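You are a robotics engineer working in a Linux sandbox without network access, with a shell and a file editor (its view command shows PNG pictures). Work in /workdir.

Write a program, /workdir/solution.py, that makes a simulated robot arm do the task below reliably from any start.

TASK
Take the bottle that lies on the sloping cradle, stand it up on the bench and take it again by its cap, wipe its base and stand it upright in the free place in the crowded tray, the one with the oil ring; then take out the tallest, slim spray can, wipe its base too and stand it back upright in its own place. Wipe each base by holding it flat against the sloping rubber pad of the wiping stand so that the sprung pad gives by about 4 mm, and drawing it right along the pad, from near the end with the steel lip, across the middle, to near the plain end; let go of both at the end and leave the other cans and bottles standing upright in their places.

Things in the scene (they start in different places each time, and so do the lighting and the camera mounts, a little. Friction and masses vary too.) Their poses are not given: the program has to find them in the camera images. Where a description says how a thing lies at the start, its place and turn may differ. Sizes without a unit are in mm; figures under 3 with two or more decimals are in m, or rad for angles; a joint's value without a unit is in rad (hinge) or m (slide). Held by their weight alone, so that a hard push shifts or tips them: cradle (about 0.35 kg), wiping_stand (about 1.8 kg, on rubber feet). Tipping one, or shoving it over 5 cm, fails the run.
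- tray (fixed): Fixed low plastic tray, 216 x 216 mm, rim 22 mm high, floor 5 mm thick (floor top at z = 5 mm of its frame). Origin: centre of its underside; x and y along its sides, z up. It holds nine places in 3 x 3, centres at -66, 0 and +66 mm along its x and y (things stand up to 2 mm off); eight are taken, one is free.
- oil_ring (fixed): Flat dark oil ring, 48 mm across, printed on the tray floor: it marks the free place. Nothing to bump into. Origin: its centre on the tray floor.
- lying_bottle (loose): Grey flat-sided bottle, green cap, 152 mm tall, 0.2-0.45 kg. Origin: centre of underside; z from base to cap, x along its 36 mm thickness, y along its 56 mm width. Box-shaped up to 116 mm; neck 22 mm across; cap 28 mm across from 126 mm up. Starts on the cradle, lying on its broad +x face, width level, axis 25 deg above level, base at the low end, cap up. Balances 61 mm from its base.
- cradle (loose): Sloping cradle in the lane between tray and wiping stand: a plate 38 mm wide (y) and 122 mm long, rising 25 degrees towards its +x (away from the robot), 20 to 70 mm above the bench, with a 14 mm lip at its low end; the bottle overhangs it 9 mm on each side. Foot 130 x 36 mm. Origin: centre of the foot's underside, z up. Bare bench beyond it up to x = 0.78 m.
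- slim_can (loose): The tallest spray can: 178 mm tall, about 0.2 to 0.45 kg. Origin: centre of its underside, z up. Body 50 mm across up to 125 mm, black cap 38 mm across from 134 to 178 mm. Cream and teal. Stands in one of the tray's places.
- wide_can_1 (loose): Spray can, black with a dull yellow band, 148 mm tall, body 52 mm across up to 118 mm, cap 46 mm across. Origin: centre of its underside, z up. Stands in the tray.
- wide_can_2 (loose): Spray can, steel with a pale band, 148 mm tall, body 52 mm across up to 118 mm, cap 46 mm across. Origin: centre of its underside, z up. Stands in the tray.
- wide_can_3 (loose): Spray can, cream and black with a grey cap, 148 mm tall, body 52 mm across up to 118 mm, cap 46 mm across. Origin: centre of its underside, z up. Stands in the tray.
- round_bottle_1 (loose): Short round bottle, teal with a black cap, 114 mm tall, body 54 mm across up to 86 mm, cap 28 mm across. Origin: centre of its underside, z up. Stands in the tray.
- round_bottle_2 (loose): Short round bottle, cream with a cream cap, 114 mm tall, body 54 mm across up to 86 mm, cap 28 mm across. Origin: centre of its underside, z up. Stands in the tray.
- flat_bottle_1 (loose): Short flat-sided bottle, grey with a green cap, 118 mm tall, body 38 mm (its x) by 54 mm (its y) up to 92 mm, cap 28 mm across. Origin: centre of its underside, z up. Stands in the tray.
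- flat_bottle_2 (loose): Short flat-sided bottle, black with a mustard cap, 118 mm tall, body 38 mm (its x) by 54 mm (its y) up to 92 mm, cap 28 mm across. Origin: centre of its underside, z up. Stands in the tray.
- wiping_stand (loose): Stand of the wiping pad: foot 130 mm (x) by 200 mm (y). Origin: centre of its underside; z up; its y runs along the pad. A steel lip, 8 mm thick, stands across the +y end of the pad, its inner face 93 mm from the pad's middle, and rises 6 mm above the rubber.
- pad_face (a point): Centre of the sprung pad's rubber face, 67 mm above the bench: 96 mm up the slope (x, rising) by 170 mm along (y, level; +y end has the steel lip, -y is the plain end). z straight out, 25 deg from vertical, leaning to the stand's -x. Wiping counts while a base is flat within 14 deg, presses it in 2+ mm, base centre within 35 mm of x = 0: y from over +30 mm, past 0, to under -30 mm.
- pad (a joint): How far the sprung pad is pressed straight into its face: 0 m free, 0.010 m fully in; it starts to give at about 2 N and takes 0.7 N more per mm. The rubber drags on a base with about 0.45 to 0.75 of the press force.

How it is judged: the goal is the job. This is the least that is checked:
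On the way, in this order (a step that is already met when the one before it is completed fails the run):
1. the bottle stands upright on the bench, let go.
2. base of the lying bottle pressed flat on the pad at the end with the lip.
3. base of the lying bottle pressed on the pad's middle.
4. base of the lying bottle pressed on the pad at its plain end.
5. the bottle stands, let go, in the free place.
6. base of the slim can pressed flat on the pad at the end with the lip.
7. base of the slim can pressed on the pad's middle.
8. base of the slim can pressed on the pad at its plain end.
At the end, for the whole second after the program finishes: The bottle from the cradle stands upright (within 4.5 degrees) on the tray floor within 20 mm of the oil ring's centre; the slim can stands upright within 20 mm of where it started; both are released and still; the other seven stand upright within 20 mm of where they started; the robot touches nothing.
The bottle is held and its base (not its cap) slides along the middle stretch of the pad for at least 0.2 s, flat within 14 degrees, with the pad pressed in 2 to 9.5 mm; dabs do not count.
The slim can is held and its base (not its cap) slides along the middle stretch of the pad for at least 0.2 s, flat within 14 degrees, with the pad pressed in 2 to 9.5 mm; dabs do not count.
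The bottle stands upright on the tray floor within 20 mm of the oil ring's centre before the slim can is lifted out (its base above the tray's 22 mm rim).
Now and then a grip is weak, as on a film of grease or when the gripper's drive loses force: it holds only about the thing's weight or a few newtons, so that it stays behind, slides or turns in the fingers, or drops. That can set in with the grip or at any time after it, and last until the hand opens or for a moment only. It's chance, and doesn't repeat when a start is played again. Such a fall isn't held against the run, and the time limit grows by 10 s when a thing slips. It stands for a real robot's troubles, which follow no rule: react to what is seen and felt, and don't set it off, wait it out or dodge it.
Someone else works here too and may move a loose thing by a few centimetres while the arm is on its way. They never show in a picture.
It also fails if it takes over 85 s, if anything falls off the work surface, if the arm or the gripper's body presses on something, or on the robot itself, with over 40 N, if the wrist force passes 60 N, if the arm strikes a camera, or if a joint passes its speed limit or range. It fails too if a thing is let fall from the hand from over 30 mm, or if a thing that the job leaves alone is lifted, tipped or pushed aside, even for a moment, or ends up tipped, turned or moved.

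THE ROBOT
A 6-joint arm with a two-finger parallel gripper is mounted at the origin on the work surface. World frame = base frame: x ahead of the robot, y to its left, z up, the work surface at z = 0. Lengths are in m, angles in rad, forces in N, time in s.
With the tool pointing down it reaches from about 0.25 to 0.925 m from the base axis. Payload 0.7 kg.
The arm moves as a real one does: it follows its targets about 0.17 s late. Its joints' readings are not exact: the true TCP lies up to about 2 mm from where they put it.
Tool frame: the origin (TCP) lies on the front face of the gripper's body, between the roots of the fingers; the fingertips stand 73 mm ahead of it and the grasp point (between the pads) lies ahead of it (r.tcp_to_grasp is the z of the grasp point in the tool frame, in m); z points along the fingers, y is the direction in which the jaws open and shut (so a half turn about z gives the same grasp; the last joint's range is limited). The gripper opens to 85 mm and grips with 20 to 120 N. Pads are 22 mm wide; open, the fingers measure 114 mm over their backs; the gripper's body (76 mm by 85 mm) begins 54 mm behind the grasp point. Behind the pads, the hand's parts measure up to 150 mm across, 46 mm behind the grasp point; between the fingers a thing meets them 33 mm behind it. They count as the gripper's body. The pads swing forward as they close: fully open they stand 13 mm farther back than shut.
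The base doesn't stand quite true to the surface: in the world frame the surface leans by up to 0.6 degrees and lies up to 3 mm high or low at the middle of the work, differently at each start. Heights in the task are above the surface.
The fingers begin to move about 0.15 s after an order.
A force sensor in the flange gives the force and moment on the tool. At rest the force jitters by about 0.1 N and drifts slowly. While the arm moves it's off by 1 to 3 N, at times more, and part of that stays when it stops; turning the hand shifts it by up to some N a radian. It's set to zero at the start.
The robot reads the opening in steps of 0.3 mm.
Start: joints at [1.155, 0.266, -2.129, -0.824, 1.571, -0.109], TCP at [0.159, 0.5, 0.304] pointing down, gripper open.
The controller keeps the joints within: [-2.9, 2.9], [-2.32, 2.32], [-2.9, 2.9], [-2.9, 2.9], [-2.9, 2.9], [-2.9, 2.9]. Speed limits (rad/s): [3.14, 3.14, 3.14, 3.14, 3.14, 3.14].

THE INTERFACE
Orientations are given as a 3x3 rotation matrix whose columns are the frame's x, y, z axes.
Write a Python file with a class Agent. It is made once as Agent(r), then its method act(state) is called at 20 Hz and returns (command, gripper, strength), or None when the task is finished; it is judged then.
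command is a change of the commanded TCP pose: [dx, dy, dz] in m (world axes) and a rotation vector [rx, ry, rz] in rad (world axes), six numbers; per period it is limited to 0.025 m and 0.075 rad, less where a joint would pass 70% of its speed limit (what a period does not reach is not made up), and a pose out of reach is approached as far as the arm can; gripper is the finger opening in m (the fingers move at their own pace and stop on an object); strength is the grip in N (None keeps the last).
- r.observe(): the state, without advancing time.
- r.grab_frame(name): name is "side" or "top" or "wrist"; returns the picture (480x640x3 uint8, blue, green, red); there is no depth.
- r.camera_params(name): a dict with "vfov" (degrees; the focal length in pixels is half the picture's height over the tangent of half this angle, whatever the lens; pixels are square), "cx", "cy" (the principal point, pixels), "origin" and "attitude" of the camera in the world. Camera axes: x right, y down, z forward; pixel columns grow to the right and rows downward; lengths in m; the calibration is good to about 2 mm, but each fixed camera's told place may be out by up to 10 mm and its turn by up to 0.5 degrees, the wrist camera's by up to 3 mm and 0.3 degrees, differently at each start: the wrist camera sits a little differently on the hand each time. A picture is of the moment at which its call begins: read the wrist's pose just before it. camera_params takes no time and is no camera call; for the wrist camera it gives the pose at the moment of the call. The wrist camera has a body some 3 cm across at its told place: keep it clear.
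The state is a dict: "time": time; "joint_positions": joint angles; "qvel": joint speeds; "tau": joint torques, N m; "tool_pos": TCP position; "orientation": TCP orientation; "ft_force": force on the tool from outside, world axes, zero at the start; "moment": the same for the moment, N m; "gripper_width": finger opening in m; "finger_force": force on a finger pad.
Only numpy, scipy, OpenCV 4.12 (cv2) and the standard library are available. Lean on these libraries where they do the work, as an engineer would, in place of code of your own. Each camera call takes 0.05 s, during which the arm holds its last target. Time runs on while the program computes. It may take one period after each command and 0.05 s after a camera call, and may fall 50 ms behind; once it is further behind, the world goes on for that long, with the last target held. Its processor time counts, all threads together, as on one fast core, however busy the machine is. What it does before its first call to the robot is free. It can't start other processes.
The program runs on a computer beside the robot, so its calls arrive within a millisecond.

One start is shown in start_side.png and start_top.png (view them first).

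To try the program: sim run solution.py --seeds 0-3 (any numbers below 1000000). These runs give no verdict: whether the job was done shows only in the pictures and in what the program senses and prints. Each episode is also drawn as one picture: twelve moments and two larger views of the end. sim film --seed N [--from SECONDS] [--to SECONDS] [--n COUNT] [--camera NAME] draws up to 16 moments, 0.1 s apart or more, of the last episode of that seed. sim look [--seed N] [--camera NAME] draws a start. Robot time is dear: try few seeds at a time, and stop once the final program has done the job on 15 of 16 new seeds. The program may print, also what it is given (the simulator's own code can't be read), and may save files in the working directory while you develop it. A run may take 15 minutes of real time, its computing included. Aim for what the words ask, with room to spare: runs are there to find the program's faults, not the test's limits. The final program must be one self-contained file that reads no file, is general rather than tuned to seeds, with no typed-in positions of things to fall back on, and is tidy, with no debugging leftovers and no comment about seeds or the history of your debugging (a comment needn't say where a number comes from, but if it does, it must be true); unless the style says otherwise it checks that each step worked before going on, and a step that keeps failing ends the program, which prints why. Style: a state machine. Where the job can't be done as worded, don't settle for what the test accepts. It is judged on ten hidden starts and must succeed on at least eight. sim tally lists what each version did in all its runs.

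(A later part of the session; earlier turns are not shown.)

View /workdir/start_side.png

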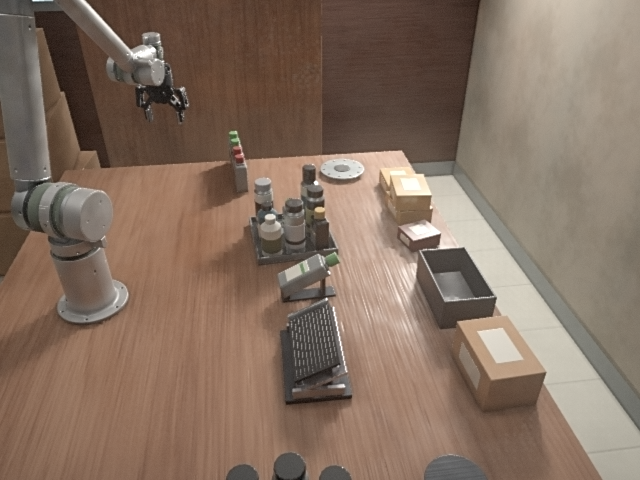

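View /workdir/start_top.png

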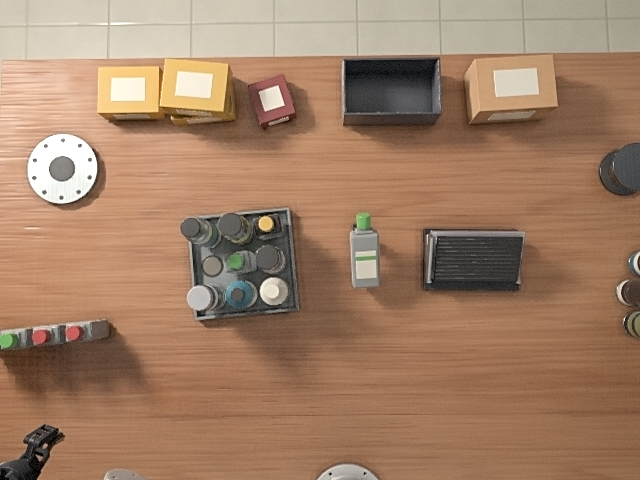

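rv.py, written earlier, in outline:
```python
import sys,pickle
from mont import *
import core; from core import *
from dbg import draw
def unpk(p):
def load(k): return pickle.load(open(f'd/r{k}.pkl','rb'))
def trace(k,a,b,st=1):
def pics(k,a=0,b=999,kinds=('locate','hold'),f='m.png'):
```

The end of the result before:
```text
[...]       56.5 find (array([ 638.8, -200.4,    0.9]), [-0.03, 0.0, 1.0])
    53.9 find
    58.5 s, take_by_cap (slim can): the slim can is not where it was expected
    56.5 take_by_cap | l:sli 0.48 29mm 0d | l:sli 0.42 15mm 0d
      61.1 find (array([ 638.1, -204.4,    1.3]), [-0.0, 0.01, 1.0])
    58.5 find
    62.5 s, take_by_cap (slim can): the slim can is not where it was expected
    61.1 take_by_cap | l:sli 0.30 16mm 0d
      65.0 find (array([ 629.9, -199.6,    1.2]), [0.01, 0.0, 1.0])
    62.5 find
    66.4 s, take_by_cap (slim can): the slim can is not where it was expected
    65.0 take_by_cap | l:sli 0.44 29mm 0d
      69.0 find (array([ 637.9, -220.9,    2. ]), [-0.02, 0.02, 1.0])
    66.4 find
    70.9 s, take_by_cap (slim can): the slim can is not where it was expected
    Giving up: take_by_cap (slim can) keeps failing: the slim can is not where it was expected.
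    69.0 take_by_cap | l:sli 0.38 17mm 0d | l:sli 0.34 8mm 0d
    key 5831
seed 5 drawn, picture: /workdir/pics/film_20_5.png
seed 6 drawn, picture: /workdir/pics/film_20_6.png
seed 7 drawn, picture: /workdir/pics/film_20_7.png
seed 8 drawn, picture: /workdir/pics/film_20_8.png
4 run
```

```bash
cd /workdir; python3 -c "
from rv import *
I=[]
def add(k,a,b):
  for n in load(k)[1]:
    if a<=n[1]<=b:
      if n[0]=='find': I.append(draw(unpk(n[2][0]),[((BOTTLE if n[7]=='bottle' else CAN).shape,n[3])],c=(320,240),w=640,out=(480,360)))
      elif n[0] in('hold','locate'): I.append(draw(unpk(n[3]),[([Part(*p) for p in n[4]],n[5])],c=(320,240),w=640,out=(480,360)))
      else: continue
      cv2.putText(I[-1],f'{k} {n[1]:.1f} {n[0]}',(5,20),0,.6,(0,255,255),2)
add(18229,46,72);add(7483,27,28);add(5831,52,57)
mont(I,'m.png',4)
wipe(50864,0,4);trace(18229,51,55.5,6);trace(7483,21,24.8,6)
"
```

View /workdir/m.png

```text
31.62 [-8.2 50.4 19.8] [ 0.  -0.1] [0. 0. 0.] 89
31.82 [-10.1  52.2  11.6] [-0.  -0.1] [ 1.   0.6 -0. ] 89
32.02 [-10.7  52.    7. ] [-0.  -0.1] [0.6 0.8 0.3] 89
32.22 [-8.7 50.9  6.3] [-0.1 -0. ] [0.9 0.9 0.4] 89
32.42 [-8.4 50.1  3.2] [-0.1  0. ] [0.5 0.1 0.3] 89
32.62 [-8.  50.   0.5] [-0.1  0. ] [0.5 0.  2.1] 89
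32.82 [-7.9 50.1 -0.6] [-0.1  0. ] [ 0.1 -0.9  1.9] 89
33.02 [-7.8 50.2 -1.9] [-0.1  0. ] [ 0.3 -0.4  3.2] 89
33.22 [-7.8 50.2 -2.3] [-0.1  0. ] [ 0.8 -0.8  3.4] 89
33.42 [-7.7 50.3 -2.4] [-0.1 -0. ] [ 0.4 -1.2  3.4] 89
33.62 [-6.4 47.6 -2.7] [-0.2 -0.3] [0.6 3.  3.9] 89
33.82 [-8.4 32.7 -3.9] [-0. -0.] [0.8 3.1 3.7] 89
34.02 [-8.1 17.9 -3. ] [-0.  0.] [0.8 3.2 4.5] 89
34.22 [-8.   3.8 -2.7] [-0.1  0. ] [0.6 2.9 3.7] 89
34.42 [ -8.  -10.1  -2.6] [-0.1  0. ] [-0.   2.6  2.8] 89
34.62 [ -8.  -23.9  -2.6] [-0.1  0. ] [0.5 2.8 2.6] 89
34.82 [ -8.  -37.7  -2.6] [-0.1  0. ] [1.  2.1 3. ] 89
35.02 [ -8.  -50.3  -2.6] [-0.1  0. ] [0.2 2.8 2.3] 89
35.22 [ -8.  -54.5  -2.6] [-0.1  0. ] [0.7 2.1 2. ] 89
35.47 [ -7.8 -54.6  -2. ] [-0.1 -0. ] [0.3 2.3 1.6] 89
35.67 [ -6.8 -57.6   7.7] [-0.   0.2] [ 0.4 -0.1  0.1] 89
35.87 [ -6.  -56.1  17.2] [-0.2 -0. ] [ 0.5  0.5 -0.1] 89
51.25 take_by_body [ 398.76 -247.01   80.4 ] [-0.22  0.1   1.84] F [-5.74 -4.08 -0.12] M [-0.16  0.28  0.05] w 48.6 ff 57.3
51.55 take_by_body [ 399.07 -247.32   86.93] [-0.54  0.41 10.35] F [-6.14 -3.99 -5.84] M [-0.19  0.64  0.05] w 48.6 ff 57.1
51.90 stand_on_bench [ 398.7  -246.97   97.42] [-0.17  0.06  4.84] F [-6.07 -4.01 -5.24] M [-0.17  0.64  0.07] w 48.6 ff 57.1
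52.20 stand_on_bench [ 398.31 -246.59  115.59] [ 0.22 -0.32 30.45] F [-6.07 -3.79 -5.47] M [-0.18  0.65  0.05] w 48.6 ff 57.1
52.50 stand_on_bench [ 398.51 -247.01  146.33] [-3.96 -1.9  -8.62] F [-5.46 -4.75 -4.39] M [-0.17  0.57  0.03] w 48.6 ff 57.0
52.80 stand_on_bench [ 387.92 -248.04  128.69] [ -9.68  -5.58 -13.51] F [-5.75 -4.28 -2.71] M [-0.12  0.44  0.07] w 48.6 ff 57.0
53.10 stand_on_bench [ 371.58 -252.62  111.22] [-12.79  -4.71  -5.83] F [-5.13 -4.77  6.02] M [-0.04 -0.84  0.17] w 48.6 ff 57.5
53.40 stand_on_bench [ 352.58 -256.66  105.8 ] [-10.61  -4.28   3.68] F [-5.53 -5.33  7.05] M [-0.03 -0.58  0.26] w 48.6 ff 57.3
53.70 stand_on_bench [ 336.99 -260.27  113.14] [-4.51 -4.12 12.17] F [-5.49 -5.1   6.91] M [ 0.07 -0.32  0.26] w 48.6 ff 57.2
54.00 stand_on_bench [ 328.66 -262.68  129.82] [ 3.92 -3.51 14.63] F [-6.47 -7.33  0.94] M [ 0.44 -0.37  0.22] w 48.6 ff 56.9
54.30 stand_on_bench [ 330.28 -263.86  144.57] [ 2.92 -2.42 -7.85] F [-5.38 -6.38  2.67] M [ 0.55 -0.38  0.23] w 48.6 ff 57.0
54.60 stand_on_bench [ 332.77 -265.73  131.09] [ 0.43 -0.55 -4.93] F [-5.52 -7.28  2.  ] M [ 0.62 -0.45  0.25] w 48.6 ff 57.0
55.14 stand_on_bench [ 333.15 -266.05  126.73] [ 0.05 -0.24 -7.54] F [-5.15 -7.29  3.52] M [ 0.55 -0.39  0.26] w 48.6 ff 57.0
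55.44 stand_on_bench [ 333.23 -266.11  117.32] [-0.04 -0.17 -1.29] F [-5.26 -6.93  2.79] M [ 0.61 -0.4   0.24] w 48.6 ff 57.0
21.13 wipe [460.38 -65.21 303.69] [ 4.59 40.39 -4.45] F [-4.31 -3.81 -3.33] M [ 0.02  0.4  -0.09] w 25.8 ff 88.5
21.43 wipe [468.4   -8.91 303.87] [-1.21 41.01 -3.86] F [-3.72 -4.84 -3.32] M [-0.01  0.46 -0.09] w 25.8 ff 88.5
21.73 wipe [468.39  48.41 304.72] [-7.07 40.71 -3.27] F [-2.96 -5.17 -3.76] M [-0.03  0.52 -0.08] w 25.8 ff 88.5
22.03 wipe [460.26 105.48 306.22] [-12.67  39.02  -2.71] F [-2.38 -4.42 -2.53] M [-0.08  0.58 -0.06] w 25.8 ff 88.5
22.33 wipe [446.13 155.36 307.89] [-7.05 12.9  -3.27] F [-1.41 -3.73 -2.33] M [-0.08  0.65 -0.03] w 25.8 ff 88.5
22.63 wipe [440.17 168.34 303.88] [-1.09 -0.07 -6.02] F [-0.8  -3.12 -2.17] M [-0.14  0.64 -0.02] w 25.8 ff 88.5
23.14 wipe [439.26 168.41 298.52] [ 2.02  2.49 -5.22] F [-1.59 -3.65 -2.05] M [-0.16  0.64 -0.05] w 25.8 ff 88.5
23.44 wipe [445.26 177.64 280.57] [ 11.37  11.73 -19.19] F [-1.88 -3.86 -2.47] M [-0.16  0.63 -0.03] w 25.8 ff 88.6
23.74 wipe [455.12 188.89 261.17] [1.51 0.48 0.21] F [-0.76 -3.43 -2.59] M [-0.15  0.62 -0.05] w 25.8 ff 88.7
24.24 wipe [458.18 189.92 259.32] [ 3.87  0.52 -9.81] F [-1.96 -3.86 -1.47] M [-0.15  0.64 -0.03] w 25.8 ff 88.7
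24.54 wipe [461.77 191.01 249.72] [ 0.57 -0.51 -0.85] F [-1.55 -4.04 -2.5 ] M [-0.15  0.64 -0.04] w 25.8 ff 88.7
```

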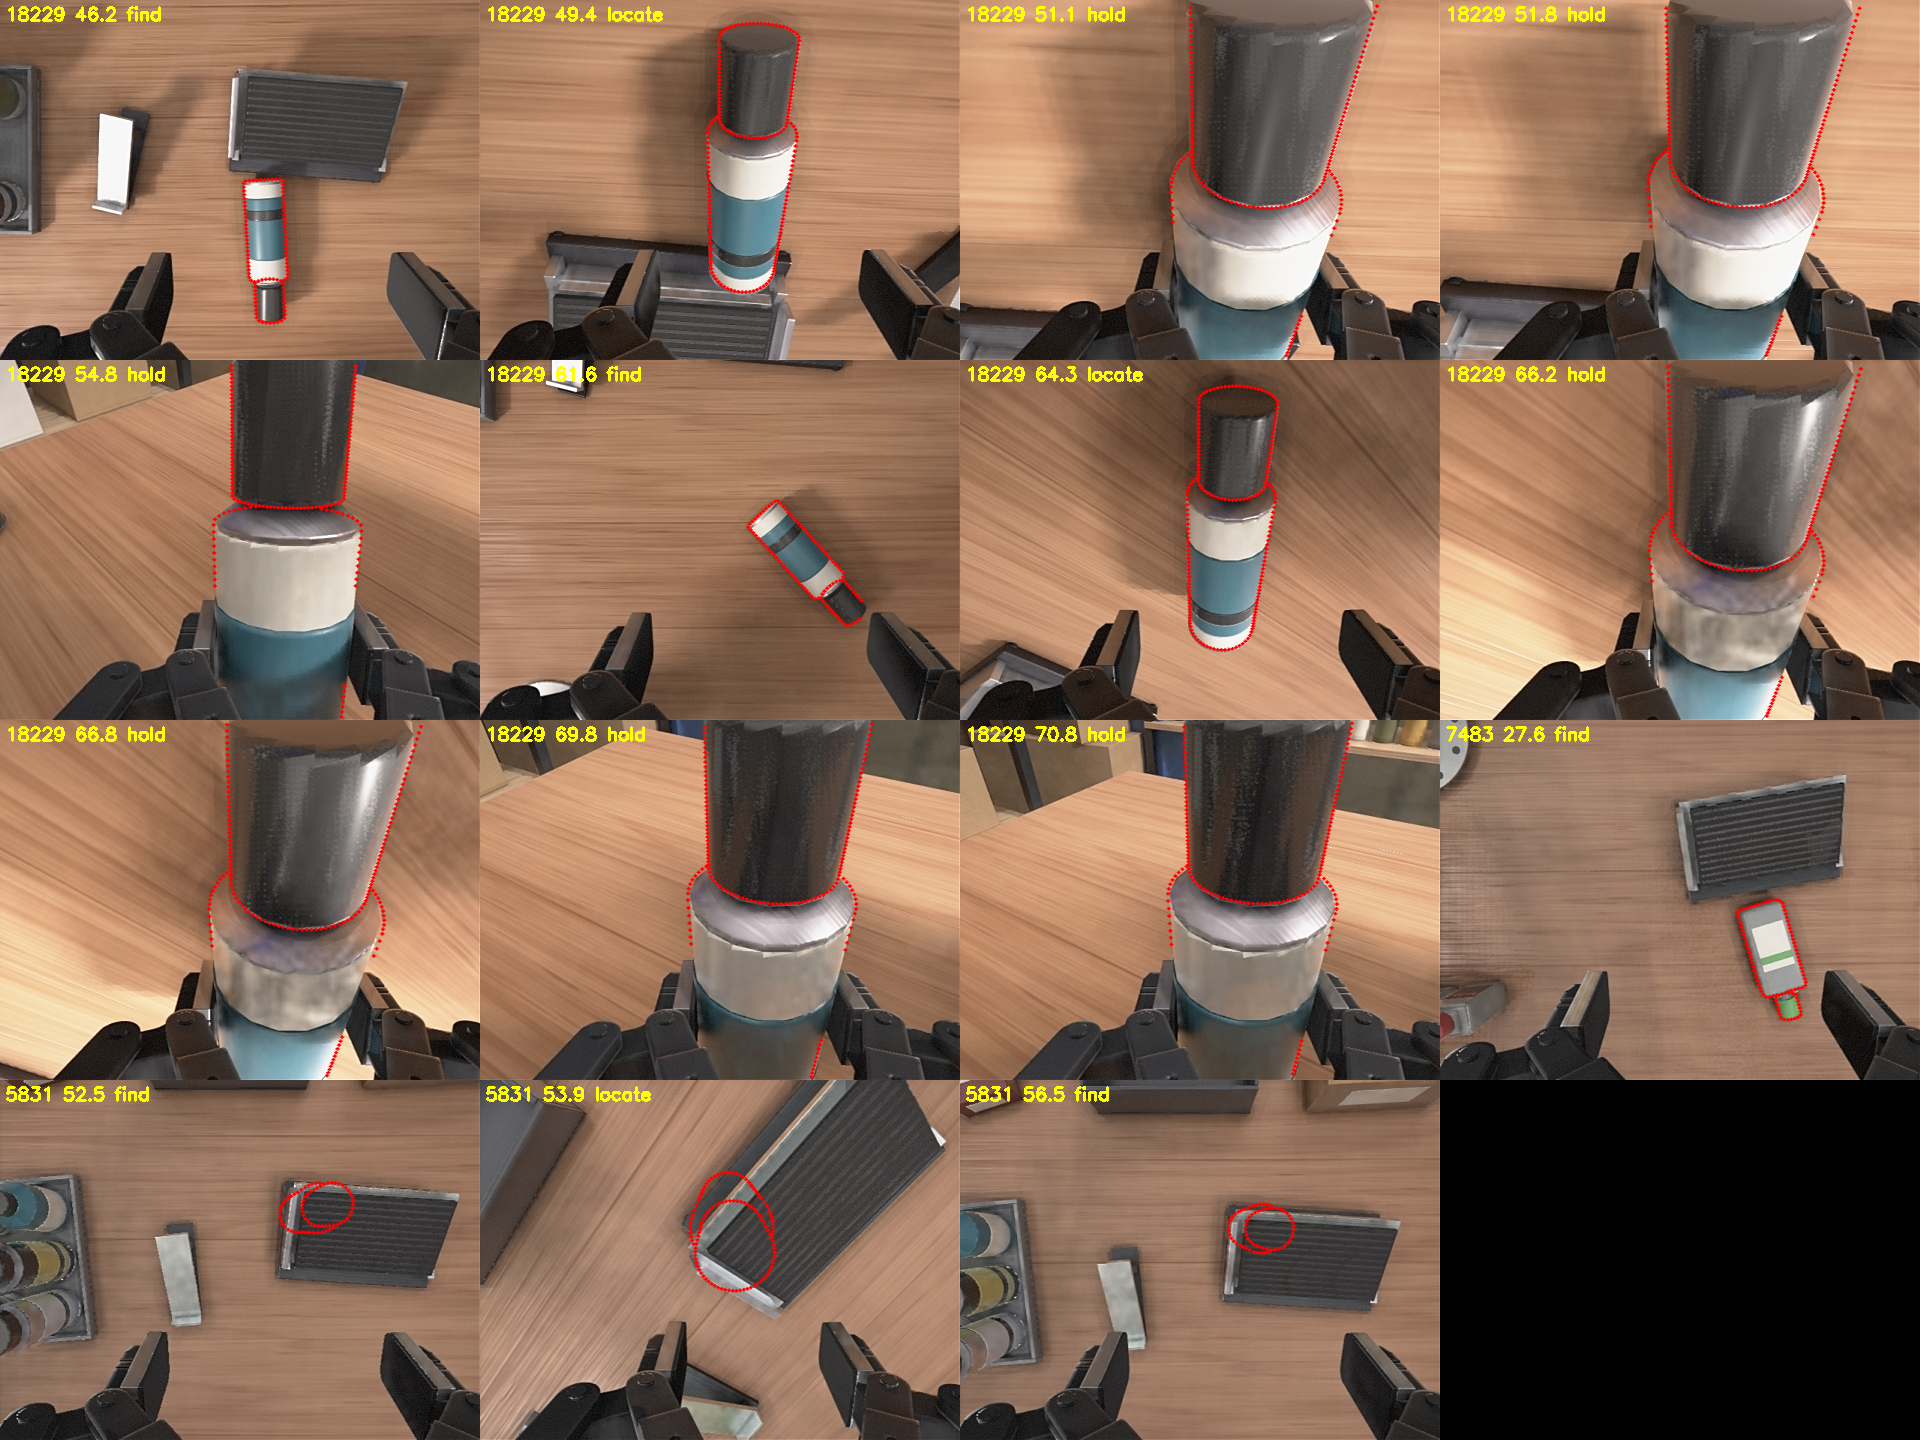

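```bash
cd /workdir; cat > t11.py <<'E'
from rv import *
import glob
for f in sorted(glob.glob('d/r*.pkl')):
    L,N=pickle.load(open(f,'rb'))
    for i,n in enumerate(N[:-2]):
        if n[0]=='locate' and n[2]=='stand' and N[i+1][0]=='hold' and N[i+2][0]=='hold' and N[i+2][1]-N[i+1][1]<1.5 and N[i+1][1]-n[1]>3:
            o=[]
            for h in N[i+1:i+3]:
                v=unpk(h[3]);v.pose=h[8]@v.pose;v.hidden|=v.silhouette([apply(h[8]@h[5],p[0]) for p in h[4]],6)
                S,_=refine([v],[STAND[0],STAND[1]._replace(cue=(1e-9,0,0)),*STAND[2:]],n[5],level_slack(.002,.001,.01),(4,3,2))
                nn=(S@PAD_FACE)[:3,2];ds=np.arange(-9,4,.25)*MM
                R,_=best_match([v],STAND[1:2],[S],np.outer(ds,nn),MM);o.append((R-S)[:3,3]@nn/MM)
            t0=n[1];W=[l for l in L if t0<l['time']<N[i+1][1]];P=n[5]@PAD_FACE
            B=np.array([(inv(P)@frame(l['orientation'],l['tool_pos'])@N[i-1][5])[:3,3] for l in W])*1000;F=np.array([l['ft_force']@P[:3,2] for l in W])
            a=B[:,1]>B[0,1]-1.5;e=np.where(a)[0][-1]-3;z=B[:e,2];F=F[:e];pre=(z<z[-1]+8)&(z>z[-1]+4.8);F=F-np.median(F[pre]);k=np.argmax((F>1.1)&(z<z[-1]+5.5))
            c=np.polyfit(z[k]-z[k+1:],F[k+1:],1)
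            print(f[3:-4],N[i+1][2],'seen depth',round(o[1]-o[0],1),'travel start %.1f end %.1f'%(z[k]-z[-1],z[k]-B[-1,2]),'slope,step',c)
E
python3 t11.py
cat > stub.py <<'E'
from rv import *
class R: tcp_to_grasp=.0539
def stub(k):
    L,N=load(k);a=Agent(R());t=[n for n in N if n[0]=='tray'][0]
    a.tray=t[5];a.contents=t[4];a.stand=[n for n in N if n[0]=='locate' and n[2]=='stand'][0][5]
    a.cradle=[n for n in N if n[0]=='locate' and n[2]=='bottle'][0][5]@inv(BOTTLE_ON_CRADLE)
    f=[n for n in N if n[0]=='find']
    if f: a.clutter=[Block(*b) for b in f[0][4] if b[4]==160];a.pose=f[0][3]
    a.state=L[-1];a.target=a.tool;return a
E
python3 -c "
from stub import *
a=stub(7483);print([(b.pose[:2,3],b[1:3]) for b in a.clutter]);print(a.pose)
blocks=a.blocks(without=('thing',));roll=round(heading(-a.pose[2,:2])/(np.pi/2))*np.pi/2
for lean,beyond,flip in product((65,75,85),(0,.034),(0,np.pi)):
    grip=grip_pose(.064+beyond,.06,roll,lean*DEG)@turn(Z*flip);tool=a.pose@grip;q=inverse(tool)
    print(lean,beyond,flip,q,[round(a.clearance([inverse(p)],blocks,.085),3) for p in (tool,backed(tool,.04),backed(tool,.1),raised(tool,.06))], None if q is None else a.plan_standing(inv(grip),tool) is not None)
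"; sim film --seed 8 --from 48 --to 52 --n 9 --camera top
```

```text
18229 bottle seen depth 5.7 travel start 3.4 end 3.6 slope,step [0.95 0.29]
24707 bottle seen depth 4.2 travel start 3.9 end 4.8 slope,step [0.81 1.12]
24707 slim can seen depth 5.7 travel start 4.8 end 5.2 slope,step [0.64 0.95]
26782 bottle seen depth 6.3 travel start 4.6 end 5.5 slope,step [1.04 0.3 ]
26782 slim can seen depth 5.2 travel start 4.6 end 5.3 slope,step [0.62 1.02]
27239 bottle seen depth 5.0 travel start 4.5 end 5.2 slope,step [0.54 1.82]
27239 slim can seen depth 5.7 travel start 4.6 end 5.2 slope,step [0.64 1.24]
40917 bottle seen depth 6.7 travel start 3.9 end 5.0 slope,step [0.74 1.06]
40917 slim can seen depth 7.2 travel start 4.6 end 4.8 slope,step [0.93 0.84]
50864 bottle seen depth -9.5 travel start 3.5 end 3.6 slope,step [0.58 1.29]
50864 slim can seen depth -9.7 travel start 3.6 end 3.7 slope,step [0.8  0.85]
5831 bottle seen depth 4.0 travel start 3.4 end 3.6 slope,step [0.74 1.38]
5831 slim can seen depth 4.5 travel start 3.5 end 3.6 slope,step [0.53 1.7 ]
[(array([ 0.69, -0.58]), (20.00001072883606, 45.00001668930054)), (array([0.69, 0.56]), (72.49999046325684, 37.50002384185791))]
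[[-0.    0.29 -0.96  0.48]
 [-0.03 -0.96 -0.29  0.16]
 [-1.    0.03  0.01  0.02]
 [ 0.    0.    0.    1.  ]]
65 0 0 None [-inf, -inf, -inf, -inf] None
65 0 3.141592653589793 [ 0.17  1.3  -2.63 -2.78  1.6  -0.13] [np.float64(0.02), -inf, -inf, np.float64(0.061)] True
65 0.034 0 None [-inf, -inf, -inf, -inf] None
65 0.034 3.141592653589793 None [-inf, -inf, -inf, -inf] None
75 0 0 None [-inf, -inf, -inf, -inf] None
75 0 3.141592653589793 [ 0.18  1.1  -2.61 -2.39  1.57 -0.12] [np.float64(0.021), np.float64(0.06), -inf, np.float64(0.066)] False
75 0.034 0 None [-inf, -inf, -inf, -inf] None
75 0.034 3.141592653589793 [ 0.17  1.19 -2.71 -2.58  1.58 -0.13] [np.float64(0.022), -inf, -inf, -inf] True
85 0 0 None [-inf, -inf, -inf, -inf] None
85 0 3.141592653589793 [ 0.19  0.92 -2.55 -1.97  1.55 -0.11] [np.float64(0.023), np.float64(0.062), np.float64(0.088), np.float64(0.064)] False
85 0.034 0 None [-inf, -inf, -inf, -inf] None
85 0.034 3.141592653589793 [ 0.19  0.97 -2.65 -2.13  1.55 -0.12] [np.float64(0.024), np.float64(0.064), np.float64(0.074), np.float64(0.082)] False
picture: /workdir/pics/part_1_8.png
```

View /workdir/pics/part_1_8.png

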